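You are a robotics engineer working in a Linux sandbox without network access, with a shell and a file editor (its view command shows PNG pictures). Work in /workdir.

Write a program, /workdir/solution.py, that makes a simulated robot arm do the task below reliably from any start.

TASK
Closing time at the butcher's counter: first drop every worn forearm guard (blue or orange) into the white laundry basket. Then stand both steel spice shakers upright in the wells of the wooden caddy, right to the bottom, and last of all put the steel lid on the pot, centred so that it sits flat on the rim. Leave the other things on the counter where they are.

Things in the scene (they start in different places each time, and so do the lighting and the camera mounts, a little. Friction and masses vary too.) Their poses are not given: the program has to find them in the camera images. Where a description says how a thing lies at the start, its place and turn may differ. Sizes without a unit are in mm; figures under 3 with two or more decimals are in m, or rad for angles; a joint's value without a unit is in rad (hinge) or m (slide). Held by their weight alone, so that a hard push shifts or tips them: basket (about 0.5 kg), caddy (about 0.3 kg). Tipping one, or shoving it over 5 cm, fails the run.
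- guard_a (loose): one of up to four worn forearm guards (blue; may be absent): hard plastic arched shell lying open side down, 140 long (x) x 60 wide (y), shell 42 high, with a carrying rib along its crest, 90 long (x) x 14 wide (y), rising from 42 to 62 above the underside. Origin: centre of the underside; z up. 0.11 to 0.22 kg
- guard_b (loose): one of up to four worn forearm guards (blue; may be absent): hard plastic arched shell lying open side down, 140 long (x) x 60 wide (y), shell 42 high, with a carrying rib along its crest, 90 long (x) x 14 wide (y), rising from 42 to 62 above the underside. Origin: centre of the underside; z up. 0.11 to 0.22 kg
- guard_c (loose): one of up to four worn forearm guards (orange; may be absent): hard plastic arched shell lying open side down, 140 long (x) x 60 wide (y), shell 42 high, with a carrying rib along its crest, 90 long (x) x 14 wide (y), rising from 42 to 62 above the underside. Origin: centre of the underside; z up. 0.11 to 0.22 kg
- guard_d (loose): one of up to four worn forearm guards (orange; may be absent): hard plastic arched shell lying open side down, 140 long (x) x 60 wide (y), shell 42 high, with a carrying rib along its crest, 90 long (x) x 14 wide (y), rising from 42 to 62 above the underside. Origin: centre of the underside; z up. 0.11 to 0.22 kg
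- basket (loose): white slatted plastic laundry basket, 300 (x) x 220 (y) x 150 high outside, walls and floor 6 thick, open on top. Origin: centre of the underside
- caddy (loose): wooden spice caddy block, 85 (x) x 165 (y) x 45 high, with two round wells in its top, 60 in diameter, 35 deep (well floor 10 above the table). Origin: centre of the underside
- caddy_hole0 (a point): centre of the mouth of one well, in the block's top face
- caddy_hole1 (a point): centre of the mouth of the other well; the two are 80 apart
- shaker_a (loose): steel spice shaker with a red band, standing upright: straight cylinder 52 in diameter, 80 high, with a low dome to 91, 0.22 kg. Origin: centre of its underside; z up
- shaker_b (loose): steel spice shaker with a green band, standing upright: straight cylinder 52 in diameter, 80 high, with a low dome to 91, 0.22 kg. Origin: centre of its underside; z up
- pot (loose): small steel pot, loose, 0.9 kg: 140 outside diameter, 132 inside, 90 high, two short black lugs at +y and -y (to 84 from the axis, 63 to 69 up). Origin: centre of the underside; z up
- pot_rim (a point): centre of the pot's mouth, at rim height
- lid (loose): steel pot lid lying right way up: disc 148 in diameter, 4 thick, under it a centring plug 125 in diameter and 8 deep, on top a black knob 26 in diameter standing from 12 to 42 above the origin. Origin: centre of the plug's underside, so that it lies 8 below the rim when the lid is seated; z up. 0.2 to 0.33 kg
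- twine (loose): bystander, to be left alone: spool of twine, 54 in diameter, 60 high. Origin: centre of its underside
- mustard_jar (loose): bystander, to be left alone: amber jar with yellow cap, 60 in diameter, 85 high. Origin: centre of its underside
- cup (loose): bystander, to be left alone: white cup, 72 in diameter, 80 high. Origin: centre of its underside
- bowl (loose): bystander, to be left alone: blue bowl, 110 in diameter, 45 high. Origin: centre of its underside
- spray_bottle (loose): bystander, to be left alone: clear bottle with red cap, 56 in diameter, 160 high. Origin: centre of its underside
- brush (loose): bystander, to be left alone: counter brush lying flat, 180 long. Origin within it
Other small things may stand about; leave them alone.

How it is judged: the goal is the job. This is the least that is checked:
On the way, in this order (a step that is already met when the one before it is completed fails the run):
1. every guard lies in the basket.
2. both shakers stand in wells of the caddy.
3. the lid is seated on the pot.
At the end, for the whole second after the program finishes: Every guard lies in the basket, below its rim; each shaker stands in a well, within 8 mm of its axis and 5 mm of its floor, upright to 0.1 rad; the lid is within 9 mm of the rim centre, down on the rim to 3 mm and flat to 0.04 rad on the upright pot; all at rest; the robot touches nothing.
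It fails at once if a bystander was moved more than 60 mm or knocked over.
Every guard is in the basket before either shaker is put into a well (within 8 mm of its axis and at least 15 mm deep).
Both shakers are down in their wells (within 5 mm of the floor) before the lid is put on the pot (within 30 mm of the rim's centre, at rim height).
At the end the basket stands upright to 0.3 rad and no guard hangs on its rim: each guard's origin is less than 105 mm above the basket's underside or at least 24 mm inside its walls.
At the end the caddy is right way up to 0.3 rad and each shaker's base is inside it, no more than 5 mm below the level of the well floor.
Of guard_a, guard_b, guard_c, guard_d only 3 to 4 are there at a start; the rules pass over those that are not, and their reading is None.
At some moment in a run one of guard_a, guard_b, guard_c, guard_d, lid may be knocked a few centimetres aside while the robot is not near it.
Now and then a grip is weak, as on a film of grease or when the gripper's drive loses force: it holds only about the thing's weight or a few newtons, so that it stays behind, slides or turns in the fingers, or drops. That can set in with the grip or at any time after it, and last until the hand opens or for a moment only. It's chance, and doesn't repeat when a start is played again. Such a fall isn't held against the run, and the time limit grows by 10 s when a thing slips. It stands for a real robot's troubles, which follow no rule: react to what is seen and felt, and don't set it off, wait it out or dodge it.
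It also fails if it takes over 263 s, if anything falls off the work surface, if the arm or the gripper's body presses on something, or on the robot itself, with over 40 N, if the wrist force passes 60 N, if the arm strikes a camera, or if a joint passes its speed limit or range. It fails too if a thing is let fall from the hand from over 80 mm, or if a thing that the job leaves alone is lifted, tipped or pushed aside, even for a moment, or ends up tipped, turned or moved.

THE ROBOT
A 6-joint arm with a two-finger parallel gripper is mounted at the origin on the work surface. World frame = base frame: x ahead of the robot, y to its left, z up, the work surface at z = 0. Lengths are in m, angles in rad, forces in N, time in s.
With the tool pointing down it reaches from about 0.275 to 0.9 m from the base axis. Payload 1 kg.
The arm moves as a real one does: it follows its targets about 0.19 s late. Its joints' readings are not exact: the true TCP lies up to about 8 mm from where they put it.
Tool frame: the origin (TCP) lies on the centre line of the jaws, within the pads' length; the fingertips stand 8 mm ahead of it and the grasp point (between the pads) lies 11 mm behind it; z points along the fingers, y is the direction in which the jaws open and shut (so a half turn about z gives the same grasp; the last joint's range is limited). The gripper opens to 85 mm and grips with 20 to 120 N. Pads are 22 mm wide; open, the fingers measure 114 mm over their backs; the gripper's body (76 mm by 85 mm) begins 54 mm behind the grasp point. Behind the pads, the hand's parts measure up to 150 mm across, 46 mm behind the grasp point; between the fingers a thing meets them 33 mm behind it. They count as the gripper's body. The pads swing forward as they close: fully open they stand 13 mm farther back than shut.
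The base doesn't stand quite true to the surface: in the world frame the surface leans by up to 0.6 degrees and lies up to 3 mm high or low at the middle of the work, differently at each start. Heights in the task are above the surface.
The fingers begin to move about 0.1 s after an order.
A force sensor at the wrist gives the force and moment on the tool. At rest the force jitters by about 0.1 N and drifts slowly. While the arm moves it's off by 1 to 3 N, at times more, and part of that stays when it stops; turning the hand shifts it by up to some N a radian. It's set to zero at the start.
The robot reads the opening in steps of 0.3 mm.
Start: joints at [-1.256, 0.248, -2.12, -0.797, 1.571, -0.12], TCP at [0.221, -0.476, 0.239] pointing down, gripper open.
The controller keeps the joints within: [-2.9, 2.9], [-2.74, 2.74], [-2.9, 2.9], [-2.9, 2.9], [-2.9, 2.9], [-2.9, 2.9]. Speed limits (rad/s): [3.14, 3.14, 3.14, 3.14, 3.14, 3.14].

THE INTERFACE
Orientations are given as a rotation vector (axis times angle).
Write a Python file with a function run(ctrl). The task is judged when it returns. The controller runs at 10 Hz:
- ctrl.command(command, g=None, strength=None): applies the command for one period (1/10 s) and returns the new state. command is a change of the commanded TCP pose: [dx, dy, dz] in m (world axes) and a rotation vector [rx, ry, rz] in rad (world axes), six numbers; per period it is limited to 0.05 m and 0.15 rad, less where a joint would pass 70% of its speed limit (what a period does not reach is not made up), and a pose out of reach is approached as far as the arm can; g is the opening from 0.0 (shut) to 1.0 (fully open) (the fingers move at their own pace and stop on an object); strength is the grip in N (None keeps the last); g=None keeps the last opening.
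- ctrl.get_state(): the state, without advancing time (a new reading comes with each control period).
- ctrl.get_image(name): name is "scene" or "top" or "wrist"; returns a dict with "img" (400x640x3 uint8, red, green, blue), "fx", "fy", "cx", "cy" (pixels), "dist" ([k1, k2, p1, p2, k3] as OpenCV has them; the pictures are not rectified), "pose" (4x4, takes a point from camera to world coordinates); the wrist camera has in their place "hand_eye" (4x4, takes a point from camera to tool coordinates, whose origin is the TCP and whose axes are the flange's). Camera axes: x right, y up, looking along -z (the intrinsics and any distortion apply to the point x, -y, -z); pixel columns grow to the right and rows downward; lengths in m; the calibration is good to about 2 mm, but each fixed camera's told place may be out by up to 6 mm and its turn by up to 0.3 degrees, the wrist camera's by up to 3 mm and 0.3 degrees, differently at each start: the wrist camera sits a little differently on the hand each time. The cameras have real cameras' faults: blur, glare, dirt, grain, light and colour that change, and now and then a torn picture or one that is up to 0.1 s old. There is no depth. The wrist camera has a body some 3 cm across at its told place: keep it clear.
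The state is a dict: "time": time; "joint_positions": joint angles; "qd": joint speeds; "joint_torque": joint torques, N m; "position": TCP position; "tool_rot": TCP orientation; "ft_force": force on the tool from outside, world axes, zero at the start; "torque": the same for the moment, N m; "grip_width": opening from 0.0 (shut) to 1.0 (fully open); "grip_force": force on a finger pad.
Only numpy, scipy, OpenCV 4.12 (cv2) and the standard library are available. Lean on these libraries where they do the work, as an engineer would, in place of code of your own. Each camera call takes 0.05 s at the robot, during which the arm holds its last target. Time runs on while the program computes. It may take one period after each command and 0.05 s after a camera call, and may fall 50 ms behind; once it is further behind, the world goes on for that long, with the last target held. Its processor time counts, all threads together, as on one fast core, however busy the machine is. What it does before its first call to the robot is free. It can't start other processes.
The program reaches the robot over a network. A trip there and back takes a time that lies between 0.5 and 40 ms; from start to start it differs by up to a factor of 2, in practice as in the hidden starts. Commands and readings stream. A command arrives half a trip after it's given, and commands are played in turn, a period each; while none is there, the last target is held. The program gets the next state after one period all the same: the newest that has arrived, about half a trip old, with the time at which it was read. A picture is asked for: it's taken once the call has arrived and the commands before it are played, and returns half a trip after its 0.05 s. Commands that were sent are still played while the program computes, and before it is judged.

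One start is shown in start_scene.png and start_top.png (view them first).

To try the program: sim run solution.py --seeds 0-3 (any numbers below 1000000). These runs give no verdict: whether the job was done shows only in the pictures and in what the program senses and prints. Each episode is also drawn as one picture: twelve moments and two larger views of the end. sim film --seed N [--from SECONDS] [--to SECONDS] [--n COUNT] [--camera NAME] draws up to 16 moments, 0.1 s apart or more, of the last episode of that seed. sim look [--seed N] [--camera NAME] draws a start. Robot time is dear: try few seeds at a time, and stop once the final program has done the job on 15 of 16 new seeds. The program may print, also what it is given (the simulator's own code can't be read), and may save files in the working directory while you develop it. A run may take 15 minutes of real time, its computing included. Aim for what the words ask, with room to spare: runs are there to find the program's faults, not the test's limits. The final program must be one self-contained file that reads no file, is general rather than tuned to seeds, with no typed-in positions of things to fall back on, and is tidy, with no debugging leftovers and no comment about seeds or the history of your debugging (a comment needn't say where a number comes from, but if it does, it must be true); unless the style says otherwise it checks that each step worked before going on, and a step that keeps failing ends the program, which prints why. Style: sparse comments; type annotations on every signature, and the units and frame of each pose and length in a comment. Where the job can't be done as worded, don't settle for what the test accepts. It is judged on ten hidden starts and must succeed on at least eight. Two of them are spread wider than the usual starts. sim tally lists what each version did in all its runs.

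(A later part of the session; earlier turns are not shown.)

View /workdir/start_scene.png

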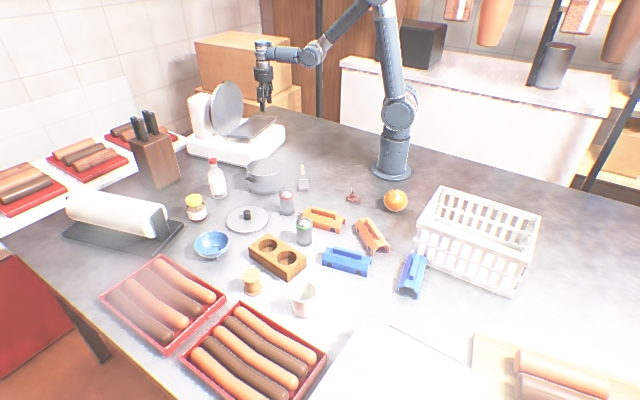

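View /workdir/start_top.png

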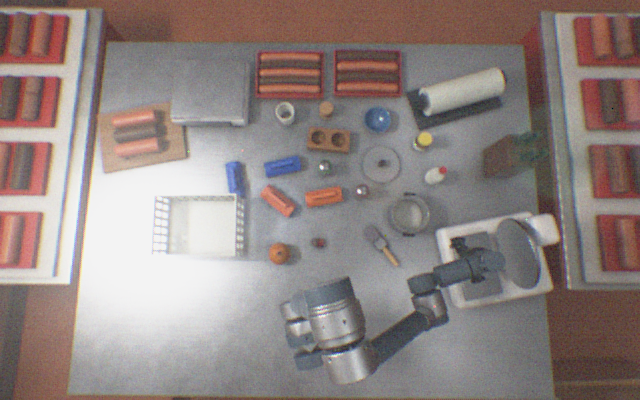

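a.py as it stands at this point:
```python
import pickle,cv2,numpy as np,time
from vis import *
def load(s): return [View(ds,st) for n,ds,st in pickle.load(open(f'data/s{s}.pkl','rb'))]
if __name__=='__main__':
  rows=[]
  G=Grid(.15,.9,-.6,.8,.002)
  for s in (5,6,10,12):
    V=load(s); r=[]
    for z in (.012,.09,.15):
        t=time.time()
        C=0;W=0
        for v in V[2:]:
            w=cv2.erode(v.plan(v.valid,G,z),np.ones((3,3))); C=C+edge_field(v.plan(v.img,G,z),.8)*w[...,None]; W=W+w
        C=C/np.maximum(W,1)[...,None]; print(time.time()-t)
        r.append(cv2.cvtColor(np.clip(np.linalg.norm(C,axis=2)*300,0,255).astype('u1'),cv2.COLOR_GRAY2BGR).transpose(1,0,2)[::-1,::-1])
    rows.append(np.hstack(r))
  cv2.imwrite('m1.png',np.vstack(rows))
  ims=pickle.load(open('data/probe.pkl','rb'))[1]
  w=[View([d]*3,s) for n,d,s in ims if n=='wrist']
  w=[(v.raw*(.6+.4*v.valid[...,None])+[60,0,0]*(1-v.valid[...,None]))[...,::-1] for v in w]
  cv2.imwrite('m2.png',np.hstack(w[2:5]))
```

```bash
cd /workdir; cat > solution.py <<'E'
"""Closing time: guards into the basket, shakers into the caddy, lid onto the pot.

Lengths are in m, angles in rad, forces in N. A pose is a 4x4 matrix that takes points from a
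thing's own frame to the world frame, unless a comment names another frame.
"""
from __future__ import annotations

from collections.abc import Callable, Sequence
from dataclasses import dataclass
from functools import cached_property
from itertools import product
from typing import Any

import cv2
import numpy as np
from scipy.spatial.transform import Rotation

Array = np.ndarray
Vector = Sequence[float] | Array
Model = Callable[[Array], Array]  # eye position -> visible edges, both in the thing's frame

PERIOD = 0.1  # s
FULL_OPENING = 0.085  # m
GRIP_FORCE = 60.0  # N
SAFE_HEIGHT = 0.2  # m, TCP above the surface: clears the tallest loose thing
TRIES = 4

# m, in each thing's own frame
BASKET_HALF, BASKET_HEIGHT, BASKET_WALL = np.array([0.15, 0.11]), 0.15, 0.006
SLOTS = (0.1, -0.1, 0.0335, -0.0335)  # x of guards lying side by side in the basket
GUARD_HALF, GUARD_HEIGHT, RIB_WIDTH = np.array([0.07, 0.03]), 0.062, 0.014
CADDY_HALF, CADDY_HEIGHT, WELL_FLOOR = np.array([0.0425, 0.0825]), 0.045, 0.01
WELLS = (0.04, -0.04)  # y of the wells
SHAKER_RADIUS, SHAKER_HEIGHT, BAND_BOTTOM, BAND_TOP = 0.026, 0.091, 0.062, 0.067
POT_RADIUS, POT_HEIGHT, LUG_RADIUS = 0.07, 0.09, 0.084
LID_RADIUS, LID_TOP, PLUG_DEPTH, KNOB_RADIUS, KNOB_TOP = 0.074, 0.012, 0.008, 0.013, 0.042
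ROUND_BYSTANDERS = ((0.036, 0.08), (0.028, 0.085), (0.027, 0.06), (0.055, 0.045))  # radius, height
BOTTLE_RADIUS, BOTTLE_HEIGHT = 0.028, 0.16
CAMERA_PLACE = np.array([0.08, -0.021, -0.135])  # m, tool frame, nominal


class Failure(Exception):
    """A step has failed for good."""


class Slipped(Exception):
    """The held thing has left the fingers."""


# ---------------------------------------------------------------- geometry

def pose(position: Vector = (0, 0, 0), yaw: float = 0.0, lean: Vector = (0, 0)) -> Array:
    """Pose at position (m), turned by yaw about z, then by the level rotation vector lean (rad)."""
    matrix = np.eye(4)
    matrix[:3, :3] = (Rotation.from_rotvec([*lean, 0]) * Rotation.from_euler("z", yaw)).as_matrix()
    matrix[:3, 3] = position
    return matrix


DOWN = pose(lean=(np.pi, 0))  # turns a z-up frame into a tool frame that points down


def shifted(frame: Array, offset: Vector) -> Array:
    """The pose moved by offset (m, world axes)."""
    return pose(offset) @ frame


def apply(frame: Array, points: Vector) -> Array:
    return np.asarray(points) @ frame[:3, :3].T + frame[:3, 3]


def yaw_of(frame: Array) -> float:
    return float(np.arctan2(frame[1, 0], frame[0, 0]))


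def wrap(angle: float) -> float:
    return (angle + np.pi) % (2 * np.pi) - np.pi


def apart(a: Array, b: Array) -> float:
    """Level distance (m) between two poses."""
    return float(np.linalg.norm(a[:2, 3] - b[:2, 3]))


def to_polar(tool: Array) -> Array:
    """Tool pose as azimuth (rad), radius (m), z (m), twist from radial (rad), lean (2, rad)."""
    x, y, z = tool[:3, 3]
    axis = np.cross([0, 0, -1], tool[:3, 2])[:2]
    lean = axis / np.sinc(np.arccos(np.clip(-tool[2, 2], -1, 1)) / np.pi)
    azimuth = np.arctan2(y, x)
    twist = wrap(yaw_of(pose(lean=-lean) @ tool) - azimuth)
    return np.array([azimuth, np.hypot(x, y), z, twist, *lean])


def from_polar(polar: Vector) -> Array:
    azimuth, radius, z, twist, *lean = polar
    position = (radius * np.cos(azimuth), radius * np.sin(azimuth), z)
    return pose(position, azimuth + twist, lean) @ DOWN


def between(start: Array, goal: Array, shares: Array) -> list[Array]:
    """Tool poses on the way from start to goal, swinging round the base."""
    a, b = to_polar(start), to_polar(goal)
    return [from_polar(a + share * (b - a)) for share in shares]


def within_wrist_range(tool: Array) -> bool:
    return bool(-2.6 < to_polar(tool)[3] < 2.35)


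def hand_parts(opening: float) -> list[Array]:
    """Corners (m, tool frame) of the convex parts of both fingers at an opening (m)."""
    y = opening / 2
    back = 0.013 * (max(opening, 0) / FULL_OPENING) ** 2.5
    outlines = (
        (0.011, [(y, 0.008), (y + 0.008, 0.008), (y, -0.032), (y + 0.015, -0.032)]),
        (0.014, [(y, -0.03), (y + 0.015, -0.028), (y + 0.033, -0.042), (y, -0.045)]),
        (0.014, [(y + 0.033, -0.042), (0.067, back - 0.085), (0.067, back - 0.1), (y, -0.045)]),
        (0.019, [(y + 0.002, -0.036), (y + 0.014, -0.036), (0.02, -0.09), (0.005, -0.09)]),
    )
    return [np.array([(x, side * b, c - back) for x in (-half, half) for b, c in outline])
            for side in (-1, 1) for half, outline in outlines]


def hand_points(opening: float) -> Array:
    """Points (m, tool frame) that cover the fingers, the gripper's body and the camera."""
    fingers = [((part[:, None] + part) / 2).reshape(-1, 3) for part in hand_parts(opening)]
    body = product((-0.038, 0, 0.038), (-0.043, 0, 0.043), np.arange(-0.065, -0.26, -0.03))
    camera = CAMERA_PLACE + 0.018 * np.array(list(product((-1, 0, 1), repeat=3)))
    return np.unique(np.vstack([*fingers, list(body), camera]), axis=0)


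@dataclass
class Block:
    """An obstacle: a rectangle (half sizes) grown by radius, height tall; m, in its own frame."""
    frame: Array
    height: float
    radius: float = 0.0
    half: Vector = (0.0, 0.0)

    def distance(self, points: Array) -> float:
        """Least distance (m) to points (m, world); negative if one is inside."""
        local = apply(np.linalg.inv(self.frame), points)
        over = np.abs(local[:, :2]) - self.half
        side = np.linalg.norm(np.maximum(over, 0), axis=1) + np.minimum(over.max(1), 0)
        return float(np.maximum(side - self.radius, local[:, 2] - self.height).min())


def clearance(tool: Array, points: Array, blocks: Sequence[Block]) -> float:
    """Free space (m) round points (m, tool frame) at a tool pose."""
    world = apply(tool, points)
    return min((block.distance(world) for block in blocks), default=1.0)


# ---------------------------------------------------------------- pictures

@dataclass
class Grid:
    """A level raster; low and high are its corners and step its pitch (m, world x and y)."""
    low: Array
    high: Array
    step: float

    @classmethod
    def around(cls, frame: Array, reach: float, step: float) -> Grid:
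        return cls(frame[:2, 3] - reach, frame[:2, 3] + reach, step)

    @property
    def size(self) -> tuple[int, int]:
        columns, rows = np.round((self.high - self.low) / self.step).astype(int) + 1
        return int(columns), int(rows)

    def points(self, z: float) -> Array:
        """The cells as points (m, world) at height z."""
        columns, rows = np.meshgrid(*map(np.arange, self.size))
        xy = self.low + np.dstack([columns, rows]) * self.step
        return np.dstack([xy, np.full(rows.shape, z)])

    def offsets(self, reach: float) -> tuple[Array, Array]:
        """x and y (m) of the cells of a kernel."""
        cells = int(np.ceil(reach / self.step))
        axis = np.arange(-cells, cells + 1) * self.step
        return np.meshgrid(axis, axis)


WORK_AREA = (np.array([0.1, -0.62]), np.array([0.98, 0.86]))  # m, world x and y


def ramp(x: Array, low: float, high: float) -> Array:
    return np.clip((x - low) / (high - low), 0, 1).astype(np.float32)


def edge_field(image: Array, sigma: float) -> Array:
    """Edges as double-angle vectors, their length (0 to 1) scaled by the local contrast."""
    smooth = cv2.GaussianBlur(image, (0, 0), sigma)
    gx = cv2.Sobel(smooth, -1, 1, 0, scale=1 / 8)
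    gy = cv2.Sobel(smooth, -1, 0, 1, scale=1 / 8)
    mean = np.full((1, 3), 1 / 3, np.float32)
    xx, yy, xy = (cv2.transform(term, mean) for term in (gx * gx, gy * gy, gx * gy))
    energy = xx + yy
    scale = 1 / np.sqrt((energy + 1e-9) * (energy + 2 * cv2.blur(energy, (9, 9)) + 0.012 ** 2))
    return np.dstack([(xx - yy) * scale, 2 * xy * scale])


class View:
    """The median of three pictures, rectified and white-balanced, and where it was taken from."""

    def __init__(self, shots: Sequence[dict], camera: Array, hidden: Sequence[Array] = ()) -> None:
        # camera: its pose; hidden: corners (m, world) of convex things that block the view
        shot = shots[0]
        a, b, c = (s["img"] for s in shots)
        median = np.maximum(np.minimum(a, b), np.minimum(np.maximum(a, b), c))
        lens = np.array([[shot["fx"], 0, shot["cx"]], [0, shot["fy"], shot["cy"]], [0, 0, 1]])
        image = cv2.undistort(median, lens, np.asarray(shot["dist"])).astype(np.float32)
        self.eye = camera[:3, 3]  # m, world
        self.projection = lens @ np.linalg.inv(camera @ DOWN)[:3]
        self.valid = np.zeros(image.shape[:2], np.float32)
        self.valid[5:-5, 7:-7] = 1
        for corners in hidden:
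            hull = cv2.convexHull(self.project(corners).astype(np.int32))
            cv2.fillConvexPoly(self.valid, hull, 0)
            cv2.polylines(self.valid, [hull], True, 0, 8)
        sample = image[::6, ::6][self.valid[::6, ::6] > 0] + 1
        grey = sample[(sample.max(1) < 235) & (sample.min(1) > 0.6 * sample.max(1))]
        if len(grey) < 50:
            grey = sample
        tint = np.median(grey / grey.mean(1, keepdims=True), axis=0)
        self.log = np.log(image * (110 / np.median(grey) / tint) + 12).astype(np.float32)

    def project(self, points: Array) -> Array:
        """Pixels of points (m, world)."""
        q = points @ self.projection[:, :3].T + self.projection[:, 3]
        return (q[..., :2] / np.maximum(q[..., 2:], 1e-3)).astype(np.float32)

    def plan(self, image: Array, grid: Grid, z: float) -> Array:
        """The image laid onto the level plane at height z (m, world)."""
        cells = [[grid.step, 0, grid.low[0]], [0, grid.step, grid.low[1]], [0, 0, z], [0, 0, 1]]
        return cv2.warpPerspective(image, self.projection @ cells, grid.size,
                                   flags=cv2.INTER_LINEAR | cv2.WARP_INVERSE_MAP)

    @cached_property
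    def colours(self) -> dict[str, Array]:
        r, g, b = cv2.split(cv2.GaussianBlur(self.log, (0, 0), 0.7))
        return {
            "red": ramp(r - g - 1.5 * np.abs(g - b), 0.03, 0.25),
            "green": ramp(g - np.maximum(r, b), 0.02, 0.15),
            "orange": ramp(r - b, 0.2, 0.5) * ramp(r - g, 0.1, 0.25),
            "blue": ramp(b - r, 0.2, 0.5) * ramp(b - g, 0.1, 0.3),
            "dark": -np.maximum(r, np.maximum(g, b)),
        }

    @cached_property
    def edges(self) -> Array:
        return edge_field(self.log, 1.0) * self.valid[..., None]

    @cached_property
    def colour_edges(self) -> Array:
        chroma = 2 * (self.log - self.log.mean(2, keepdims=True))
        return edge_field(chroma, 1.2) * self.valid[..., None]


# ---------------------------------------------------------------- finding things roughly

def correlate(image: Array, kernel: Array) -> Array:
    return cv2.filter2D(image, -1, kernel.astype(np.float32), borderType=cv2.BORDER_CONSTANT)


def contrast(inside: Array, outside: Array) -> Array:
    return inside / inside.sum() - outside / outside.sum()


def pool(scores: Sequence[Array], weights: Sequence[Array]) -> Array:
    """Weighted mean of several views' scores, which may disagree by a cell or two."""
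    slack = np.ones((5, 5), np.uint8)
    return sum(cv2.dilate(s, slack) + s for s in scores) / 2 / (sum(weights) + 0.3)


def ring_map(views: Sequence[View], grid: Grid, radius: float, z: float) -> Array:
    """How much a level circle of this radius (m) at height z (m, world) is centred on each cell."""
    x, y = grid.offsets(radius + 0.005)
    ring = np.exp(-0.5 * ((np.hypot(x, y) - radius) / 0.0015) ** 2)
    ring /= ring.sum()
    angle = 2 * np.arctan2(y, x)
    scores, weights = [], []
    for view in views:
        seen = view.plan(view.valid, grid, z)
        cos, sin = cv2.split(edge_field(view.plan(view.log, grid, z), 0.7))
        scores.append(correlate(cos * seen, ring * np.cos(angle))
                      + correlate(sin * seen, ring * np.sin(angle)))
        weights.append(correlate(seen, ring))
    return pool(scores, weights)


def patch_map(views: Sequence[View], grid: Grid, colour: str, radii: Vector, z: float) -> Array:
    """How much a coloured annulus (radii in m) at height z (m, world) stands out at each cell."""
    distance = np.hypot(*grid.offsets(radii[1] + 0.016))
    inside = (distance >= radii[0]) & (distance <= radii[1])
    outside = (distance < radii[0] - 0.006) | (np.abs(distance - radii[1] - 0.011) < 0.005)
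    kernel = contrast(inside, outside)
    scores, weights = [], []
    for view in views:
        weight = ramp(correlate(view.plan(view.valid, grid, z), np.abs(kernel) / 2), 0.7, 1.0)
        scores.append(correlate(view.plan(view.colours[colour], grid, z), kernel) * weight)
        weights.append(weight)
    return pool(scores, weights)


def colour_plan(views: Sequence[View], grid: Grid, colour: str, z: float) -> Array:
    seen = [view.plan(view.valid, grid, z) for view in views]
    total = sum(view.plan(view.colours[colour], grid, z) * s for view, s in zip(views, seen))
    return total / (sum(seen) + 1e-3)


def best_turn(grid: Grid, reach: float, count: int,
              score: Callable[[Array, Array, float], Array]) -> tuple[Array, Array]:
    """Best score and its yaw (rad) per cell; score gets a turned kernel's |x|, |y| (m) and yaw."""
    x, y = grid.offsets(reach)
    yaws = np.arange(count) * np.pi / count
    scores = [score(np.abs(x * np.cos(a) + y * np.sin(a)), np.abs(y * np.cos(a) - x * np.sin(a)), a)
              for a in yaws]
    return np.max(scores, axis=0), yaws[np.argmax(scores, axis=0)]


def bar_map(plan: Array, grid: Grid, half: Vector, margin: float) -> tuple[Array, Array]:
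    """Score and yaw (rad) of a filled rectangle (half sizes, m) with an empty margin (m)."""
    def score(x: Array, y: Array, yaw: float) -> Array:
        over = np.maximum(x - half[0], y - half[1])
        return correlate(plan, contrast(over < 0, (over > 0.3 * margin) & (over < margin)))
    return best_turn(grid, float(np.hypot(*half)) + 1.5 * margin, 24, score)


def basket_map(views: Sequence[View], grid: Grid, z: float) -> tuple[Array, Array]:
    """Score and yaw (rad) of the basket's rim at height z (m, world)."""
    seen = [view.plan(view.valid, grid, z)[..., None] for view in views]
    total = sum(edge_field(view.plan(view.log, grid, z), 0.7) * s for view, s in zip(views, seen))
    cos, sin = cv2.split(total / (sum(seen) + 0.3))

    def score(x: Array, y: Array, yaw: float) -> Array:
        over_x, over_y = x - BASKET_HALF[0], y - BASKET_HALF[1]
        rim = np.exp(-0.5 * ((np.maximum(over_x, over_y) + BASKET_WALL / 2) / 0.004) ** 2)
        along = cos * float(np.cos(2 * yaw)) + sin * float(np.sin(2 * yaw))
        return correlate(along, rim / rim.sum() * np.sign(over_x - over_y))
    return best_turn(grid, 0.2, 60, score)


def peaks(score: Array, grid: Grid, z: float, least: float, count: int = 1, gap: float = 0.05,
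          yaws: Array | None = None) -> list[Array]:
    """Poses, at height z (m, world), of the best cells that lie gap (m) or more apart."""
    score, found = score.astype(np.float32), []
    for _ in range(count):
        _, best, _, cell = cv2.minMaxLoc(score)
        if best < least:
            break
        yaw = 0.0 if yaws is None else yaws[cell[::-1]]
        found.append(pose([*(grid.low + np.array(cell) * grid.step), z], yaw))
        cv2.circle(score, cell, round(gap / grid.step), -1, -1)
    return found


def in_reach(grid: Grid) -> Array:
    radius = np.linalg.norm(grid.points(0), axis=2)
    return (radius > 0.26) & (radius < 0.86)


def spot_guards(views: Sequence[View], grid: Grid, colour: str, z: float) -> list[Array]:
    """Poses of guard-sized patches of a colour, on a surface at height z (m, world)."""
    plan = colour_plan(views, grid, colour, z + 0.025)
    score, yaws = bar_map(plan, grid, GUARD_HALF - 0.001, 0.021)
    return peaks(score * in_reach(grid), grid, z, 0.5, 6, 0.06, yaws)


def spot_shaker(views: Sequence[View], grid: Grid, colour: str, z: float) -> list[Array]:
    band = (SHAKER_RADIUS - 0.003, SHAKER_RADIUS + 0.001)
    return peaks(patch_map(views, grid, colour, band, z + BAND_TOP), grid, z, 0.15, 2)


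def spot_lid(views: Sequence[View], grid: Grid, z: float) -> list[Array]:
    knob = patch_map(views, grid, "dark", (0, KNOB_RADIUS - 0.002), z + KNOB_TOP)
    score = ring_map(views, grid, LID_RADIUS, z + LID_TOP) + 0.3 * np.clip(knob, 0, 0.6)
    return peaks(score * in_reach(grid), grid, z, 0.2, 3)


def spot_pot(views: Sequence[View], grid: Grid, z: float) -> list[Array]:
    score = ring_map(views, grid, POT_RADIUS - 0.001, z + POT_HEIGHT)
    return peaks(score * in_reach(grid), grid, z, 0.15, 4)


def spot_caddy(views: Sequence[View], grid: Grid, z: float) -> list[Array]:
    top = z + CADDY_HEIGHT
    wood = cv2.blur(colour_plan(views, grid, "orange", top), (round(0.07 / grid.step),) * 2)
    score = ring_map(views, grid, 0.03, top) * ramp(wood, -0.2, 0.4)
    wells = peaks(score * in_reach(grid), grid, z, 0.15, 6)
    pairs = [(a[:3, 3], b[:3, 3]) for i, b in enumerate(wells) for a in wells[:i]
             if abs(apart(a, b) - 2 * WELLS[0]) < 0.009]
    return [pose((a + b) / 2, np.arctan2(a[0] - b[0], b[1] - a[1])) for a, b in pairs]


def spot_bystanders(views: Sequence[View], grid: Grid, z: float) -> list[Block]:
    caps = patch_map(views, grid, "red", (0, 0.012), z + BOTTLE_HEIGHT)
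    blocks = [Block(at, BOTTLE_HEIGHT, BOTTLE_RADIUS) for at in peaks(caps, grid, z, 0.25)]
    for radius, height in ROUND_BYSTANDERS:
        score = ring_map(views, grid, radius - 0.001, z + height)
        blocks += [Block(at, height, radius + 0.002) for at in peaks(score, grid, z, 0.3, 5)]
    return blocks


# ---------------------------------------------------------------- measuring poses
# Edges are arrays (n, 2, 3) of a point (m) and a direction, in the thing's frame.

def circle(radius: float, z: float, y: float = 0.0, count: int = 72) -> Array:
    angle = np.arange(count) * 2 * np.pi / count
    cos, sin, one = np.cos(angle), np.sin(angle), np.ones(count)
    return np.stack([np.c_[radius * cos, y + radius * sin, z * one], np.c_[-sin, cos, 0 * one]], 1)


def polyline(corners: Sequence[Vector], gap: float) -> Array:
    edges = []
    for a, b in zip(np.array(corners[:-1]), np.array(corners[1:])):
        length = np.linalg.norm(b - a)
        count = max(2, round(length / gap))
        points = a + (np.arange(count)[:, None] + 0.5) / count * (b - a)
        edges.append(np.stack([points, np.tile((b - a) / length, (count, 1))], 1))
    return np.concatenate(edges)


def rectangle(half: Vector, z: float, gap: float) -> Array:
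    x, y = half
    return polyline([(x, y, z), (-x, y, z), (-x, -y, z), (x, -y, z), (x, y, z)], gap)


def facing(ring: Array, eye: Array) -> Array:
    """Which edges of a circle lie on the side of its cylinder that the eye sees."""
    outward = np.c_[ring[:, 1, 1], -ring[:, 1, 0]]
    return np.sum(outward * (eye[:2] - ring[:, 0, :2]), axis=1) > 0


def guard_model(eye: Array) -> Array:
    (x, y), shoulder = GUARD_HALF, 0.025
    arch = ((-y, shoulder), (-0.014, 0.042), (0.014, 0.042), (y, shoulder))
    edges = [polyline([(end, *corner) for corner in arch], 0.002) for end in (-x, x)]
    for side in (-1, 1):
        z = 0.0 if side * eye[1] > y else shoulder
        edges.append(polyline([(-x, side * y, z), (x, side * y, z)], 0.004))
    return np.concatenate([*edges, rectangle((0.044, 0.0065), GUARD_HEIGHT, 0.004)])


def basket_model(eye: Array) -> Array:
    return np.concatenate([rectangle(half, BASKET_HEIGHT, 0.008)
                           for half in (BASKET_HALF, BASKET_HALF - BASKET_WALL)])


def caddy_model(eye: Array) -> Array:
    mouths = [circle(0.03, CADDY_HEIGHT, y) for y in WELLS]
    return np.concatenate([*mouths, rectangle(CADDY_HALF, CADDY_HEIGHT, 0.005)])


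def shaker_model(eye: Array) -> Array:
    top, bottom, inner = circle(0.0264, BAND_TOP), circle(0.0264, BAND_BOTTOM), circle(0.0242, BAND_TOP)
    near = facing(top, eye)
    return np.concatenate([top[~near], bottom[near], inner[facing(inner, 8 * eye)]])


def pot_model(eye: Array) -> Array:
    return np.concatenate([circle(radius, POT_HEIGHT, count=120) for radius in (0.0662, 0.0693)])


def lid_model(eye: Array) -> Array:
    return np.concatenate([circle(0.0735, LID_TOP, count=120), circle(0.0126, KNOB_TOP, count=24)])


def fit(view: View, model: Model, guess: Array, span: float = 0.01, depth: float = 0.012,
        turn: float = 0.0, tilt: float = 0.0) -> tuple[Array, float]:
    """The pose at which the model's edges best match the view's, and the match (0 to 1).

    The search reaches span (m) sideways, depth (m) up and down the line of sight, turn (rad)
    about the vertical and tilt (rad) about level axes from the guess.
    """
    fine = view.colour_edges if model is shaker_model else view.edges
    edges = model(apply(np.linalg.inv(guess), view.eye))
    centre = apply(guess, edges[:, 0].mean(0))
    offsets, directions = apply(guess, edges[:, 0]) - centre, edges[:, 1] @ guess[:3, :3].T
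    sight = np.eye(3)
    sight[2] = (view.eye - centre) / (view.eye - centre)[2]

    def match(field: Array, moves: Array, every: int = 1) -> Array:
        turned = Rotation.from_rotvec(moves[:, 3:]).as_matrix().transpose(0, 2, 1)
        points = offsets[::every] @ turned + (centre + moves[:, :3] @ sight)[:, None]
        pixels = view.project(points)
        dx, dy = cv2.split(view.project(points + 1e-3 * directions[::every] @ turned) - pixels)
        cos, sin = cv2.split(cv2.remap(field, pixels, None, cv2.INTER_LINEAR))
        return np.mean((cos * (dy * dy - dx * dx) - 2 * sin * dx * dy) / (dx * dx + dy * dy), 1)

    steps = np.array([0.002, 0.002, 0.006, 0.1, 0.1, 0.04])
    counts = np.ceil(np.array([span, span, depth, tilt, tilt, turn]) / steps - 1e-6)
    moves = np.array(list(product(*(np.arange(-n, n + 1) for n in counts)))) * steps
    coarse = cv2.GaussianBlur(fine, (0, 0), 2.0)
    scores = np.concatenate([match(coarse, part, 3)
                             for part in np.array_split(moves, len(moves) // 4000 + 1)])
    ranked = moves[np.argsort(-scores)]
    starts = ranked[np.sort(np.unique(ranked[:, 2], return_index=True)[1])[:4]]
    nudges = np.array(list(product(*((-1, 0, 1) if n else (0,) for n in counts)))) * steps / 2
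    results = []
    for move in starts:
        for size in (1, 1, 0.5, 0.5, 0.25, 0.25, 0.12, 0.12):
            scores = match(fine, move + size * nudges)
            move = move + size * nudges[np.argmax(scores)]
        results.append((scores.max(), move))
    score, move = max(results, key=lambda result: result[0])
    change = pose(centre + move[:3] @ sight)
    change[:3, :3] = Rotation.from_rotvec(move[3:]).as_matrix()
    found = change @ shifted(guess, -centre)
    seen = cv2.remap(view.valid, view.project(apply(found, edges[:, 0]))[None], None, 0).mean()
    return found, float(score / max(seen, 0.6))


# ---------------------------------------------------------------- the arm

class Arm:
    """Motion, gripping and picture taking. Poses are those of the TCP as the joints read."""

    def __init__(self, ctrl: Any) -> None:
        self.ctrl = ctrl
        self.state = ctrl.get_state()
        self.target = self.tool
        self.held_width: float | None = None  # m
        self.camera_offset = np.zeros(3)  # m, tool frame: correction of the told hand-eye place

    @property
    def tool(self) -> Array:
        frame = pose(self.state["position"])
        frame[:3, :3] = Rotation.from_rotvec(self.state["tool_rot"]).as_matrix()
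        return frame

    @property
    def opening(self) -> float:
        return self.state["grip_width"] * FULL_OPENING  # m

    def step(self, target: Array | None = None, opening: float | None = None) -> None:
        """One period towards a target pose and an opening (m)."""
        target = self.target if target is None else target
        turn = Rotation.from_matrix(target[:3, :3] @ self.target[:3, :3].T).as_rotvec()
        share = None if opening is None else opening / FULL_OPENING
        self.state = self.ctrl.command([*(target - self.target)[:3, 3], *turn], share, GRIP_FORCE)
        self.target = target
        if self.held_width is not None and self.opening < 0.4 * self.held_width:
            self.held_width = None
            raise Slipped

    def settle(self, speed: float = 0.004) -> None:
        """Wait until no joint turns faster than speed (rad/s)."""
        for period in range(20):
            self.step()
            if period >= 2 and np.abs(self.state["qd"]).max() < speed:
                return

    def move(self, goal: Array, opening: float | None = None) -> None:
        """Move smoothly to a pose through free space."""
        distance = sum(np.linalg.norm(np.diff(
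            [p[:3, 3] for p in between(self.target, goal, np.linspace(0, 1, 5))], axis=0), axis=1))
        change = to_polar(goal) - to_polar(self.target)
        angle = max(abs(change[3]), abs(change[3] + change[0])) + np.linalg.norm(change[4:])
        duration = max(distance / 0.27, np.sqrt(4.5 * distance), angle / 0.9, np.sqrt(angle))  # s
        time = np.linspace(0, 1, int(duration / PERIOD) + 2)[1:]
        for target in between(self.target, goal, time * time * (3 - 2 * time)):
            self.step(target, opening)

    def arrive(self, goal: Array, opening: float | None = None) -> None:
        """Move to a pose and come to rest; make up for what the controller has left out."""
        for _ in range(3):
            self.move(goal, opening)
            self.settle(0.008)
            if np.abs(self.tool - goal)[:3, 3].max() < 0.0015 and np.allclose(self.tool, goal, atol=0.005):
                return
            self.settle(0.001)
            self.target = self.tool

    def rise(self, z: float) -> None:
        """Go straight up to height z (m, world), if below it."""
        if z > self.target[2, 3] + 0.001:
            self.move(shifted(self.target, (0, 0, z - self.target[2, 3])))

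    def creep(self, stages: Sequence[tuple[float, float]], limit: float = 3.0) -> bool:
        """Descend to each height (m, world) at its speed (m/s); stop and say so on contact (N)."""
        rest = np.array(self.state["ft_force"])
        for z, speed in (*stages, *[(stages[-1][0], 0.0)] * 3):
            drop = max(self.target[2, 3] - z, 0)
            count = max(1, int(np.ceil(drop / (speed * PERIOD)))) if speed else 1
            for _ in range(count):
                self.step(shifted(self.target, (0, 0, -drop / count)))
                force = self.state["ft_force"] - rest
                if force[2] > limit or np.linalg.norm(force) > limit + 7:
                    self.step(shifted(self.target, (0, 0, self.tool[2, 3] - self.target[2, 3])))
                    self.step()
                    return True
        return False

    def work_fingers(self, opening: float) -> None:
        """Open or shut towards an opening (m) and wait for the fingers to stop."""
        self.held_width = None
        for period in range(15):
            before = self.opening
            self.step(opening=opening)
            if period >= 2 and abs(self.opening - before) < 0.0005:
                return

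    def grip(self, least: float, most: float) -> bool:
        """Shut the fingers; say whether they firmly hold a thing least to most (m) wide."""
        self.work_fingers(0.0)
        if least < self.opening < most and self.state["grip_force"] > GRIP_FORCE / 2:
            self.held_width = self.opening
        return self.held_width is not None

    def view(self, name: str = "wrist") -> View:
        shots = [self.ctrl.get_image(name) for _ in range(3)]
        if name != "wrist":
            return View(shots, np.asarray(shots[0]["pose"]))
        self.state = self.ctrl.get_state()
        tool = self.tool
        camera = tool @ shifted(np.asarray(shots[0]["hand_eye"]), self.camera_offset)
        return View(shots, camera, [apply(tool, part) for part in hand_parts(self.opening)])


# ---------------------------------------------------------------- the job

class Job:
    def __init__(self, ctrl: Any) -> None:
        self.arm = Arm(ctrl)
        self.surface = 0.0  # m, world z of the work surface as the arm reads it
        self.things: dict[str, Block] = {}
        self.bystanders: list[Block] = []
        self.fine_grid = Grid(*WORK_AREA, 0.0025)
        self.coarse_grid = Grid(*WORK_AREA, 0.004)

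    def note(self, text: str) -> None:
        print(f"{self.arm.state['time']:6.1f} s  {text}")

    def run(self) -> None:
        fixed = [self.arm.view("top"), self.arm.view("scene")]
        self.arm.rise(0.36)
        views = self.survey()
        self.find_basket(views + fixed)
        self.map_counter(views + fixed[:1])
        guards = self.find_guards(views + fixed[:1])
        self.calibrate()
        self.stow_guards(guards)
        for colour in ("red", "green"):
            self.stand_shaker(colour)
        self.close_pot()
        self.note("done")

    # -- looking

    def obstacles(self, *but: str) -> list[Block]:
        return [block for name, block in self.things.items() if name not in but] + self.bystanders

    def hover(self, point: Vector, yaw: float, height: float = SAFE_HEIGHT) -> View:
        """A wrist view of a point (m, world x and y), the TCP at height (m) above the surface."""
        spot = pose([point[0], point[1], self.surface + height], yaw)
        goal = spot @ pose((0.05 * (height - SAFE_HEIGHT) - 0.025, CAMERA_PLACE[1], 0)) @ DOWN
        polar = to_polar(goal)
        polar[1] = np.clip(polar[1], 0.29, 0.85)
        self.arm.rise(self.surface + SAFE_HEIGHT)
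        self.arm.arrive(from_polar(polar), FULL_OPENING)
        return self.arm.view()

    def easy_yaw(self, thing: Array, turn: float = 0.0) -> float:
        """The tool yaw (rad), turn from the thing's or opposite, that needs least wrist travel."""
        azimuth = np.arctan2(thing[1, 3], thing[0, 3])
        twists = [wrap(yaw_of(thing) + turn + flip - azimuth) for flip in (0, np.pi)]
        now = to_polar(self.arm.target)[3]
        return azimuth + min((t for t in twists if abs(t) < 2.2), key=lambda t: abs(t - now / 2))

    def survey(self) -> list[View]:
        """Views straight down from an arc over the counter, starting at its nearer end."""
        azimuths = np.linspace(-0.68, 0.96, 5)
        self.arm.rise(self.surface + SAFE_HEIGHT)
        views = []
        for azimuth in azimuths[::-1] if self.arm.target[1, 3] > 0 else azimuths:
            lean = 0.3 * np.array([np.sin(azimuth), -np.cos(azimuth)])
            self.arm.arrive(from_polar([azimuth, 0.53, 0.52, 0, *lean]), FULL_OPENING)
            views.append(self.arm.view())
        return views

    def map_counter(self, views: Sequence[View]) -> None:
        grid, z = self.fine_grid, self.surface
        lids = spot_lid(views, grid, z)
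        pots = [p for p in spot_pot(views, grid, z) if not lids or apart(p, lids[0]) > 0.12]
        seen = {
            "lid": (lids, KNOB_TOP, LID_RADIUS),
            "pot": (pots, POT_HEIGHT, LUG_RADIUS),
            "caddy": (spot_caddy(views, grid, z), CADDY_HEIGHT, 0.0, CADDY_HALF),
            "red": (spot_shaker(views, grid, "red", z), SHAKER_HEIGHT, SHAKER_RADIUS),
            "green": (spot_shaker(views, grid, "green", z), SHAKER_HEIGHT, SHAKER_RADIUS),
        }
        for name, (poses, *shape) in seen.items():
            if not poses:
                raise Failure(f"cannot find the {name}")
            self.things[name] = Block(poses[0], *shape)
        self.bystanders = [
            block for block in spot_bystanders(views, grid, z)
            if min(t.distance(block.frame[None, :3, 3]) for t in self.things.values()) > 0.015]

    def measure(self, name: str, model: Model, view: View, **search: float) -> Array | None:
        """Refine a thing's pose from a view; None if it does not match."""
        found, score = fit(view, model, self.things[name].frame, **search)
        if score < 0.3:
            return None
        self.things[name].frame = found
        return found

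    def examine(self, name: str, model: Model, point: Vector, yaw: float,
                height: float = SAFE_HEIGHT, **search: float) -> Array:
        """The pose of a thing seen from above a point (m, world), from other places if need be."""
        for attempt, aside in enumerate(((0, 0), (0.02, 0.03), (-0.02, -0.03))):
            view = self.hover(np.asarray(point[:2]) + aside, yaw, height + 0.02 * attempt)
            found = self.measure(name, model, view, span=0.014 + 0.014 * attempt, **search)
            if found is not None:
                return found
        raise Failure(f"cannot measure the {name}")

    def calibrate(self) -> None:
        """Find the wrist camera's sideways offset from two views of the caddy, a half turn apart."""
        point = self.things["caddy"].frame[:3, 3]
        azimuth = np.arctan2(point[1], point[0])
        places, axes = [], []
        for twist in (1.4, -1.4):
            caddy = self.examine("caddy", caddy_model, point, azimuth + twist, depth=0.018, turn=0.12)
            places.append(caddy[:3, 3])
            axes.append(self.arm.tool[:2, :2])
        offset = np.linalg.solve(axes[0] - axes[1], (places[1] - places[0])[:2])
        if np.linalg.norm(offset) < 0.008:
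            self.arm.camera_offset[:2] = offset
        self.surface = float(np.mean(places, axis=0)[2])

    # -- handling

    def choose(self, tools: Sequence[Array], opening: float, blocks: Sequence[Block],
               near: Array) -> Array:
        """Of some tool poses, one with room for the hand at an opening (m), like the pose near."""
        points, wanted = hand_points(opening), to_polar(near)

        def merit(tool: Array) -> float:
            room = min(clearance(shifted(tool, (0, 0, z)), points, blocks) for z in (0, 0.04, 0.08))
            polar = to_polar(tool)
            return (min(room, 0.018) - 0.001 * abs(polar[3] - wanted[3])
                    - 0.02 * np.linalg.norm(polar[4:] - wanted[4:]) - 0.1 * apart(tool, near))
        return max(filter(within_wrist_range, tools), key=merit)

    def pick(self, grasp: Array, opening: float, least: float, most: float) -> bool:
        """Come down to a tool pose at an opening (m) and grip a thing least to most (m) wide."""
        arm = self.arm
        arm.move(shifted(grasp, (0, 0, max(arm.target[2, 3] - grasp[2, 3], 0.04))), opening)
        arm.move(shifted(grasp, (0, 0, 0.035)))
        arm.settle(0.02)
        arm.creep([(grasp[2, 3] + 0.006, 0.035), (grasp[2, 3], 0.02)], limit=5.0)
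        if arm.target[2, 3] < grasp[2, 3] + 0.007 and arm.grip(least, most):
            return True
        arm.work_fingers(opening)
        return False

    def in_hand(self, model: Model, expected: Array, **search: float) -> Array | None:
        """The held thing's pose in the tool frame, sought near the expected one (tool frame)."""
        view = self.arm.view()
        found, score = fit(view, model, self.arm.tool @ expected, **search)
        return np.linalg.inv(self.arm.tool) @ found if score > 0.25 else None

    # -- guards

    def find_basket(self, views: Sequence[View]) -> None:
        score, yaws = basket_map(views, self.coarse_grid, self.surface + BASKET_HEIGHT)
        found = peaks(score, self.coarse_grid, self.surface, 0.15, yaws=yaws)
        if not found:
            raise Failure("cannot find the basket")
        self.things["basket"] = Block(found[0], BASKET_HEIGHT, half=BASKET_HALF)

    def find_guards(self, views: Sequence[View]) -> list[tuple[str, Array]]:
        """Colour and pose of what may be guards on the counter, the nearest to the basket first."""
        basket, caddy = self.things["basket"], self.things["caddy"]
        guards = [(colour, at) for colour in ("blue", "orange")
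                  for at in spot_guards(views, self.coarse_grid, colour, self.surface)
                  if basket.distance(at[None, :3, 3]) > 0
                  and (colour == "blue" or apart(at, caddy.frame) > 0.04)]
        return sorted(guards, key=lambda guard: apart(guard[1], basket.frame))

    def inspect_basket(self) -> list[float]:
        """Measure the basket; return the share of each slot that guards cover."""
        basket = self.things["basket"].frame
        yaw = self.easy_yaw(basket, np.pi / 2)
        point = basket[:2, 3] + 0.0 * np.array([np.cos(yaw), np.sin(yaw)])
        basket = self.examine("basket", basket_model, point, yaw, 0.48, turn=0.08)
        view = self.arm.view()
        grid = Grid.around(basket, 0.2, 0.004)
        z = basket[2, 3] + 0.03
        filled = sum(colour_plan([view], grid, colour, z) for colour in ("blue", "orange"))
        x, y, _ = np.moveaxis(apply(np.linalg.inv(basket), grid.points(z)), 2, 0)
        return [float(filled[(np.abs(x - slot) < 0.028) & (np.abs(y) < 0.07)].mean())
                for slot in SLOTS]

    def stow_guards(self, guards: list[tuple[str, Array]]) -> None:
        cover = self.inspect_basket()
        for _ in range(TRIES):
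            handled = [self.stow_guard(colour, at, cover) for colour, at in guards]
            cover = self.inspect_basket()
            self.note(f"cover {np.round(cover, 2)}")
            guards = self.find_guards(self.survey())
            if not guards:
                return
        raise Failure("a guard is still outside the basket")

    def locate_guard(self, colour: str, guess: Array) -> Array | None:
        for _ in range(3):
            view = self.hover(guess[:2, 3], self.easy_yaw(guess))
            spots = spot_guards([view], Grid.around(guess, 0.17, 0.003), colour, self.surface)
            if not spots:
                return None
            spot = min(spots, key=lambda at: apart(at, guess))
            if apart(spot, guess) < 0.02:
                found, score = fit(view, guard_model, spot, turn=0.12)
                return found if score > 0.35 else None
            guess = spot
        return None

    def stow_guard(self, colour: str, guess: Array, cover: list[float]) -> bool:
        arm, opening = self.arm, RIB_WIDTH + 0.02
        for _ in range(TRIES):
            guard = self.locate_guard(colour, guess)
            if guard is None:
                self.note(f"no {colour} guard near {guess[:2, 3].round(3)}")
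                return False
            guess = guard
            grasps = [guard @ pose((along, 0, 0.055), flip, (roll, pitch)) @ DOWN
                      for along, flip, roll, pitch in product(
                          (0, -0.012, 0.012, -0.025, 0.025), (0, np.pi),
                          (0, -0.12, 0.12, -0.24, 0.24), (0, -0.25, 0.25))]
            near = pose(guard[:3, 3], yaw_of(arm.target)) @ DOWN
            grasp = self.choose(grasps, opening, self.obstacles(), near)
            try:
                if self.pick(grasp, opening, 0.008, 0.02):
                    self.drop_in_basket(np.linalg.inv(grasp) @ guard, cover)
                    self.note(f"{colour} guard dropped into the basket")
                    return True
                self.note(f"no firm grip on the {colour} guard")
            except Slipped:
                self.note(f"the {colour} guard slipped")
        return False

    def drop_in_basket(self, held: Array, cover: list[float]) -> None:
        """Lower the held guard (pose in the tool frame) into the freest slot and let it go."""
        arm, basket = self.arm, self.things["basket"].frame
        index = int(np.argmin(np.maximum(cover, 0.1)))
        # Beside a wall the hand leans inward, to keep the knuckles clear of the rim.
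        lean = -0.25 * np.sign(SLOTS[index]) * (abs(SLOTS[index]) > 0.05)
        place = (SLOTS[index], 0, BASKET_WALL + 0.012 + GUARD_HALF[1] * abs(lean))
        tools = [basket @ pose(place, yaw, (0, lean)) @ np.linalg.inv(held)
                 for yaw in (np.pi / 2, -np.pi / 2)]
        twist = to_polar(arm.target)[3]
        release = min(filter(within_wrist_range, tools), key=lambda t: abs(to_polar(t)[3] - twist))
        above = shifted(release, (0, 0, BASKET_HEIGHT + 0.025))
        arm.rise(above[2, 3])
        arm.move(above)
        arm.settle(0.1)
        now = self.in_hand(guard_model, held, span=0.006, depth=0.006)
        sure = cover[index] < 0.1 and now is not None and np.abs(now - held).max() < 0.008
        arm.move(shifted(release, (0, 0, 0.0 if sure else 0.08)))
        arm.settle(0.03)
        if not sure:
            arm.creep([(release[2, 3], 0.03)])
        arm.work_fingers(min(arm.opening + 0.02, FULL_OPENING))
        cover[index] += 1
        arm.rise(self.surface + SAFE_HEIGHT)

    # -- shakers and lid

    def round_grasp(self, point: Vector, opening: float, but: Sequence[str], yaw: float) -> Array:
        """A roomy downward tool pose at a point (m, world), turned as near to yaw as may be."""
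        tools = [pose(point, angle) @ DOWN for angle in yaw + np.arange(36) * np.pi / 18]
        return self.choose(tools, opening, self.obstacles(*but), tools[0])

    def carry(self, name: str, held: Array, goal: Array) -> None:
        """Carry a round thing (pose held, tool frame) to a tool pose, no higher than is needed."""
        arm = self.arm
        underside = apply(held, circle(self.things[name].radius, 0, count=24)[:, 0])
        points = np.vstack([hand_points(arm.opening), underside])
        start, blocks = arm.target, self.obstacles(name)
        for z in goal[2, 3] + np.arange(0, 0.2, 0.015):
            ends = [shifted(end, (0, 0, z - end[2, 3])) for end in (start, goal)]
            path = between(*ends, np.linspace(0, 1, 25))
            if min(clearance(tool, points, blocks) for tool in path) > 0.016:
                break
        arm.rise(z)
        arm.move(ends[1])
        if z > goal[2, 3]:
            arm.move(goal)
        arm.settle(0.03)

    def insert(self, held: Array, seat: Vector, depth: float) -> bool:
        """Lower the held thing (pose in the tool frame) to its seat (m, world), depth (m) deep."""
        arm = self.arm
        goal = shifted(arm.target, seat - (arm.target @ held)[:3, 3])
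        mouth = goal[2, 3] + depth
        for aside in ((0, 0), (0.0035, 0), (-0.0035, 0), (0, 0.0035), (0, -0.0035)):
            arm.move(shifted(goal, (*aside, depth + 0.007)))
            arm.settle(0.01)
            stages = [(mouth - 0.006, 0.014), (goal[2, 3] + 0.005, 0.028), (goal[2, 3] - 0.008, 0.012)]
            touched = arm.creep(stages)
            short = arm.tool[2, 3] - goal[2, 3]
            self.note(f"insert {touched} {short * 1000:.1f}")
            if short < min(depth / 2, 0.008):
                return True
            arm.rise(mouth + 0.007)
        return False

    def set_down(self, name: str, held: Array, grasp: Array, opening: float) -> None:
        """Put the held thing (pose in the tool frame) back at its grasp; open to opening (m)."""
        self.carry(name, held, shifted(grasp, (0, 0, 0.04)))
        self.arm.creep([(grasp[2, 3] - 0.006, 0.02)])
        self.arm.work_fingers(opening)

    def transfer(self, name: str, model: Model, height: float, width: float, release: Array,
                 depth: float) -> None:
        """Grip a round thing width (m) across, the TCP height (m) above its origin, and seat it.

        release is the tool pose at which it would sit in its seat, which is depth (m) deep.
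        """
        arm, thing, opening = self.arm, self.things[name].frame, width + 0.018
        grasp = self.round_grasp(apply(thing, (0, 0, height)), opening, [name], yaw_of(release))
        if not self.pick(grasp, opening, width - 0.007, width + 0.005):
            self.note(f"no firm grip on the {name}")
            return
        held = np.linalg.inv(grasp) @ thing
        try:
            self.carry(name, held, shifted(release, (0, 0, depth + 0.03)))
            now = self.in_hand(model, held, span=0.008, depth=0.018)
            if now is not None and self.insert(now, release[:3, 3] - (0, 0, height), depth):
                arm.work_fingers(opening)
            else:
                self.note(f"the {name} does not go in: setting it down")
                self.set_down(name, held, grasp, opening)
        except Slipped:
            self.note(f"the {name} slipped")

    def locate_shaker(self, colour: str, yaw: float) -> Array:
        guess = self.things[colour].frame
        for attempt in range(3):
            view = self.hover(guess[:2, 3], yaw)
            for spot in spot_shaker([view], Grid.around(guess, 0.12, 0.002), colour, guess[2, 3]):
                found, score = fit(view, shaker_model, spot)
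                if score > 0.4:
                    self.things[colour].frame = found
                    return found
        raise Failure(f"cannot find the {colour} shaker")

    def well_of(self, colour: str) -> float | None:
        """y (m, caddy frame) of the well in which a shaker stands, if it does."""
        base = apply(np.linalg.inv(self.things["caddy"].frame), self.things[colour].frame[:3, 3])
        return next((y for y in WELLS if np.hypot(base[0], base[1] - y) < 0.008
                     and abs(base[2] - WELL_FLOOR) < 0.007), None)

    def stand_shaker(self, colour: str) -> None:
        other = "green" if colour == "red" else "red"
        height, width = 0.056, 2 * SHAKER_RADIUS
        for _ in range(TRIES):
            caddy = self.things["caddy"].frame
            shaker, rival = self.things[colour].frame, self.things[other].frame
            well = min((y for y in WELLS if y != self.well_of(other)),
                       key=lambda y: apart(caddy @ pose((0, y, 0)), shaker)
                       - apart(caddy @ pose((0, y, 0)), rival))
            point = (0, well, WELL_FLOOR + height)
            yaw = self.easy_yaw(caddy, np.pi / 2)
            yaw = yaw_of(self.round_grasp(apply(caddy, point), width + 0.018, [colour, "caddy"], yaw))
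            caddy = self.examine("caddy", caddy_model, apply(caddy, (0, well / 2, 0)), yaw, turn=0.08)
            self.locate_shaker(colour, yaw)
            release = pose(apply(caddy, point), yaw) @ DOWN
            self.transfer(colour, shaker_model, height, width, release, CADDY_HEIGHT - WELL_FLOOR)
            self.things[colour].frame = pose([*self.arm.target[:2, 3], self.surface + WELL_FLOOR / 2])
            self.locate_shaker(colour, yaw)
            if self.well_of(colour) is not None:
                self.note(f"{colour} shaker stands in its well")
                return
        raise Failure(f"the {colour} shaker does not go into a well")

    def locate_lid(self, yaw: float) -> Array:
        guess = self.things["lid"].frame
        for attempt in range(3):
            view = self.hover(guess[:2, 3], yaw, SAFE_HEIGHT + 0.03)
            for spot in spot_lid([view], Grid.around(guess, 0.17, 0.002), guess[2, 3]):
                found, score = fit(view, lid_model, spot)
                if score > 0.35:
                    guess = self.things["lid"].frame = found
                    return found
        raise Failure("cannot find the lid")

    def close_pot(self) -> None:
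        height, width = 0.025, 2 * KNOB_RADIUS
        for _ in range(TRIES):
            point = self.things["pot"].frame[:3, 3]
            yaw = np.arctan2(point[1], point[0])
            pot = self.examine("pot", pot_model, point, yaw, SAFE_HEIGHT + 0.03)
            seat = shifted(pot, (0, 0, POT_HEIGHT - PLUG_DEPTH))
            self.locate_lid(yaw)
            release = pose(seat[:3, 3] + (0, 0, height), yaw) @ DOWN
            self.transfer("lid", lid_model, height, width, release, PLUG_DEPTH)
            self.things["lid"].frame = seat
            error = (self.locate_lid(yaw) - seat)[:3, 3]
            self.note(f"lid error {error * 1000}")
            if np.hypot(*error[:2]) < 0.005 and error[2] < 0.003:
                return
        raise Failure("the lid does not sit on the pot")


def run(ctrl: Any) -> None:
    cv2.setNumThreads(1)
    try:
        Job(ctrl).run()
    except Failure as failure:
        print(f"stopped: {failure}")
E
cat > rec.py <<'E'

# ======== development recorder
import pickle as _pk, time as _tm
np.set_printoptions(precision=3,suppress=True,linewidth=170)
_REC=dict(views=[],states=[],fits=[]); _CT=[None]
_vi=View.__init__
def _init(self,shots,camera,hidden=()):
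    a,b,c=(s['img'] for s in shots); d=dict(shots[0]); d['img']=np.maximum(np.minimum(a,b),np.minimum(np.maximum(a,b),c))
    self.idx=len(_REC['views']); _REC['views'].append((d,camera,hidden,_CT[0].get_state())); _vi(self,shots,camera,hidden)
View.__init__=_init
_fit=fit
def fit(view,model,guess,*a,**k):
    t=_tm.process_time(); f,s=_fit(view,model,guess,*a,**k)
    _REC['fits'].append((view.idx,model.__name__,guess,a,k,f,s))
    print(f"      v{view.idx} {model.__name__[:-6]} {s:.2f} at {(f[:3,3]*1e3).round(1)} d {((f-guess)[:3,3]*1e3).round(1)} up {f[:2,2].round(2)} {_tm.process_time()-t:.2f}s"); return f,s
_st=Arm.step
def _step(self,*a,**k):
    try: _st(self,*a,**k)
    finally: _REC['states'].append((self.state,self.target[:3,3].copy(),self.held_width))
Arm.step=_step
_ch=Job.choose
def _choose(self,tools,opening,blocks,near):
    t=_ch(self,tools,opening,blocks,near); print(f"      choose room {clearance(t,hand_points(opening),blocks)*1e3:.0f} polar {to_polar(t)[3:].round(2)} off {apart(t,near)*1e3:.0f}"); return t
Job.choose=_choose
_cal=Job.calibrate
def _calib(self):
    print('   by',[(tuple((b.frame[:2,3]*1e3).round().astype(int).tolist()),int(b.height*1e3)) for b in self.bystanders]); _cal(self); self.note(f'cal {self.arm.camera_offset*1e3} surf {self.surface*1e3:.1f}')
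Job.calibrate=_calib
_run=run
def run(ctrl):
    _CT[0]=ctrl
    try: _run(ctrl)
    finally:
        key=int(abs(_REC['views'][0][1][0,3])*1e5); print('key',key); _pk.dump(_REC,open(f'data/r_{key}.pkl','wb'))
E
cat > go.sh <<'E'
cat solution.py rec.py $2 > dev.py
sim run dev.py --seeds $1 > out.txt
awk '/^seed [0-9]+:/{s=$2; sub(":","",s)} /^ *key /{print "mv data/r_"$2".pkl data/run"s".pkl"}' out.txt | sh
cat out.txt
E
time bash go.sh 12
```

```text
seed 12: ran (201.35 s, 6.1 s of it while the program computed)
  peaks (forces smoothed over 0.04 s; joint_speed as a share of its limit): {'wrist_N': 11.98, 'joint_speed': 0.43}
  printed:
       by [((520, -448), 160), ((235, 123), 80), ((755, 75), 80), ((525, -442), 80), ((620, -458), 85), ((758, 80), 85), ((760, -65), 60), ((628, -465), 60), ((775, -238), 45), ((730, -275), 45)]
          v7 caddy 0.64 at [662.1 -62.6   0. ] d [ 2.1 -0.1  0. ] up [0. 0.] 0.24s
          v8 caddy 0.65 at [658.5 -64.7   0. ] d [-3.6 -2.1  0. ] up [0. 0.] 0.24s
      20.9 s  cal [-1.244 -1.732  0.   ] surf 0.0
          v9 basket 0.44 at [365.6 459.7  -8.3] d [-6.4 -4.3 -8.3] up [0. 0.] 0.18s
          v11 guard 0.65 at [548.  320.1  -4.5] d [ 2.  -0.9 -4.5] up [0. 0.] 0.12s
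          choose room 48 polar [-0.59 -0.    0.  ] off 0
          v12 guard 0.51 at [380.  557.7 194. ] d [ 1.3 -0.9  1.5] up [-0.03 -0.25] 0.03s
      35.2 s  blue guard dropped into the basket
          v13 guard 0.68 at [524.4 177.2  -2.6] d [ 1.4 -0.8 -2.6] up [0. 0.] 0.13s
          choose room 71 polar [-0.17 -0.   -0.  ] off 0
          v14 guard 0.49 at [354.6 359.7 192.1] d [ 1.4 -0.4  0.4] up [0.03 0.25] 0.03s
      46.3 s  orange guard dropped into the basket
          v16 guard 0.66 at [452.9  46.1  -4.9] d [ 1.9  1.1 -4.9] up [0. 0.] 0.10s
          choose room 60 polar [ 0.15 -0.   -0.  ] off 0
          v17 guard 0.49 at [372.1 492.3 188.6] d [ 2.1 -0.   4.1] up [0. 0.] 0.03s
      59.3 s  blue guard dropped into the basket
          v18 guard 0.67 at [567.9   6.2  -1.9] d [-1.1 -3.8 -1.9] up [0. 0.] 0.11s
          choose room 21 polar [-1.75  0.    0.  ] off 0
      66.2 s  the orange guard slipped
          v19 guard 0.69 at [566.9   7.   -2.3] d [ 1.  -0.2 -2.3] up [0. 0.] 0.09s
          choose room 21 polar [-1.76  0.    0.  ] off 0
          v20 guard 0.45 at [360.5 426.5 188. ] d [-1.2  0.3  3.4] up [ 0. -0.] 0.04s
      77.6 s  orange guard dropped into the basket
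          v21 basket 0.64 at [372.6 458.7  -7.1] d [ 7.  -1.   1.1] up [0. 0.] 0.20s
      79.8 s  cover [0.92 0.89 0.88 0.94]
          choose room 33 polar [-1.42  0.    0.  ] off 0
          v28 caddy 0.67 at [660.5 -62.8  -1.1] d [ 2.   1.9 -1.1] up [0. 0.] 0.12s
          v29 shaker 0.70 at [ 447.1 -222.4   10.5] d [-0.4 -2.4 10.5] up [0. 0.] 0.04s
          choose room 21 polar [-0.41 -0.    0.  ] off 0
          v30 shaker 0.53 at [657.8 -94.8  64.2] d [ -2.8   8.2 -10.1] up [-0.  0.] 0.04s
     101.5 s  insert True 36.3
     103.4 s  insert True 36.1
     105.1 s  insert True 36.3
     106.9 s  insert True 36.0
     108.7 s  insert True 36.3
     108.9 s  the red does not go in: setting it down
          v31 shaker 0.71 at [ 448.7 -223.5   10.3] d [-0.4 -1.1  5.3] up [0. 0.] 0.03s
          choose room 31 polar [-1.42  0.    0.  ] off 0
          v32 caddy 0.67 at [660.5 -63.   -0.4] d [ 0.  -0.2  0.8] up [0. 0.] 0.15s
          v33 shaker 0.70 at [ 448.4 -223.6   10.3] d [-0.2 -0.1  0. ] up [0. 0.] 0.03s
          choose room 20 polar [-0.41 -0.    0.  ] off 0
          v34 shaker 0.53 at [657.7 -95.   65. ] d [ -3.    8.2 -10.1] up [-0.  0.] 0.03s
     128.9 s  insert True 35.3
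     130.8 s  insert True 35.3
     132.6 s  insert True 35.3
     134.4 s  insert True 35.1
     136.2 s  insert True 35.4
     136.4 s  the red does not go in: setting it down
          v35 shaker 0.71 at [ 450.1 -224.8   10.3] d [-0.4 -1.2  5.3] up [0. 0.] 0.03s
          choose room 31 polar [-1.42  0.    0.  ] off 0
          v36 caddy 0.67 at [660.5 -62.9  -0.8] d [-0.   0.1 -0.4] up [0. 0.] 0.12s
          v37 shaker 0.71 at [ 449.8 -224.9   10.6] d [-0.2 -0.1  0.4] up [0. 0.] 0.05s
          choose room 21 polar [-0.41 -0.    0.  ] off 0
          v38 shaker 0.51 at [657.7 -94.8  64.2] d [ -2.9   8.3 -10.5] up [-0.  0.] 0.04s
     156.5 s  insert True 35.6
     158.3 s  insert True 35.5
     160.1 s  insert True 34.9
     162.0 s  insert True 34.5
     163.9 s  insert True 34.1
     164.1 s  the red does not go in: setting it down
          v39 shaker 0.70 at [ 450.1 -225.2    9.9] d [ 0.3 -0.3  4.9] up [0. 0.] 0.03s
          choose room 31 polar [-1.42  0.    0.  ] off 0
          v40 caddy 0.67 at [660.7 -63.2  -0.4] d [ 0.3 -0.2  0.4] up [0. 0.] 0.14s
          v41 shaker 0.71 at [ 449.8 -225.4   10.3] d [-0.2 -0.2  0.4] up [0. 0.] 0.04s
          choose room 20 polar [-0.41 -0.    0.  ] off 0
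          v42 shaker 0.52 at [658. -95.  65.] d [ -3.    8.3 -10.1] up [-0.  0.] 0.04s
     184.5 s  insert True 35.4
     186.3 s  insert True 35.3
     188.0 s  insert True 35.5
     189.8 s  insert True 35.2
     191.6 s  insert True 35.4
     191.8 s  the red does not go in: setting it down
          v43 shaker 0.71 at [ 451.5 -226.6   10.3] d [-0.4 -1.2  5.3] up [0. 0.] 0.04s
    stopped: the red shaker does not go into a well
    key 21834
seed 12 drawn, picture: /workdir/pics/film_12_12.png
1 run

real	4m59.658s
user	0m0.045s
sys	0m0.018s
```

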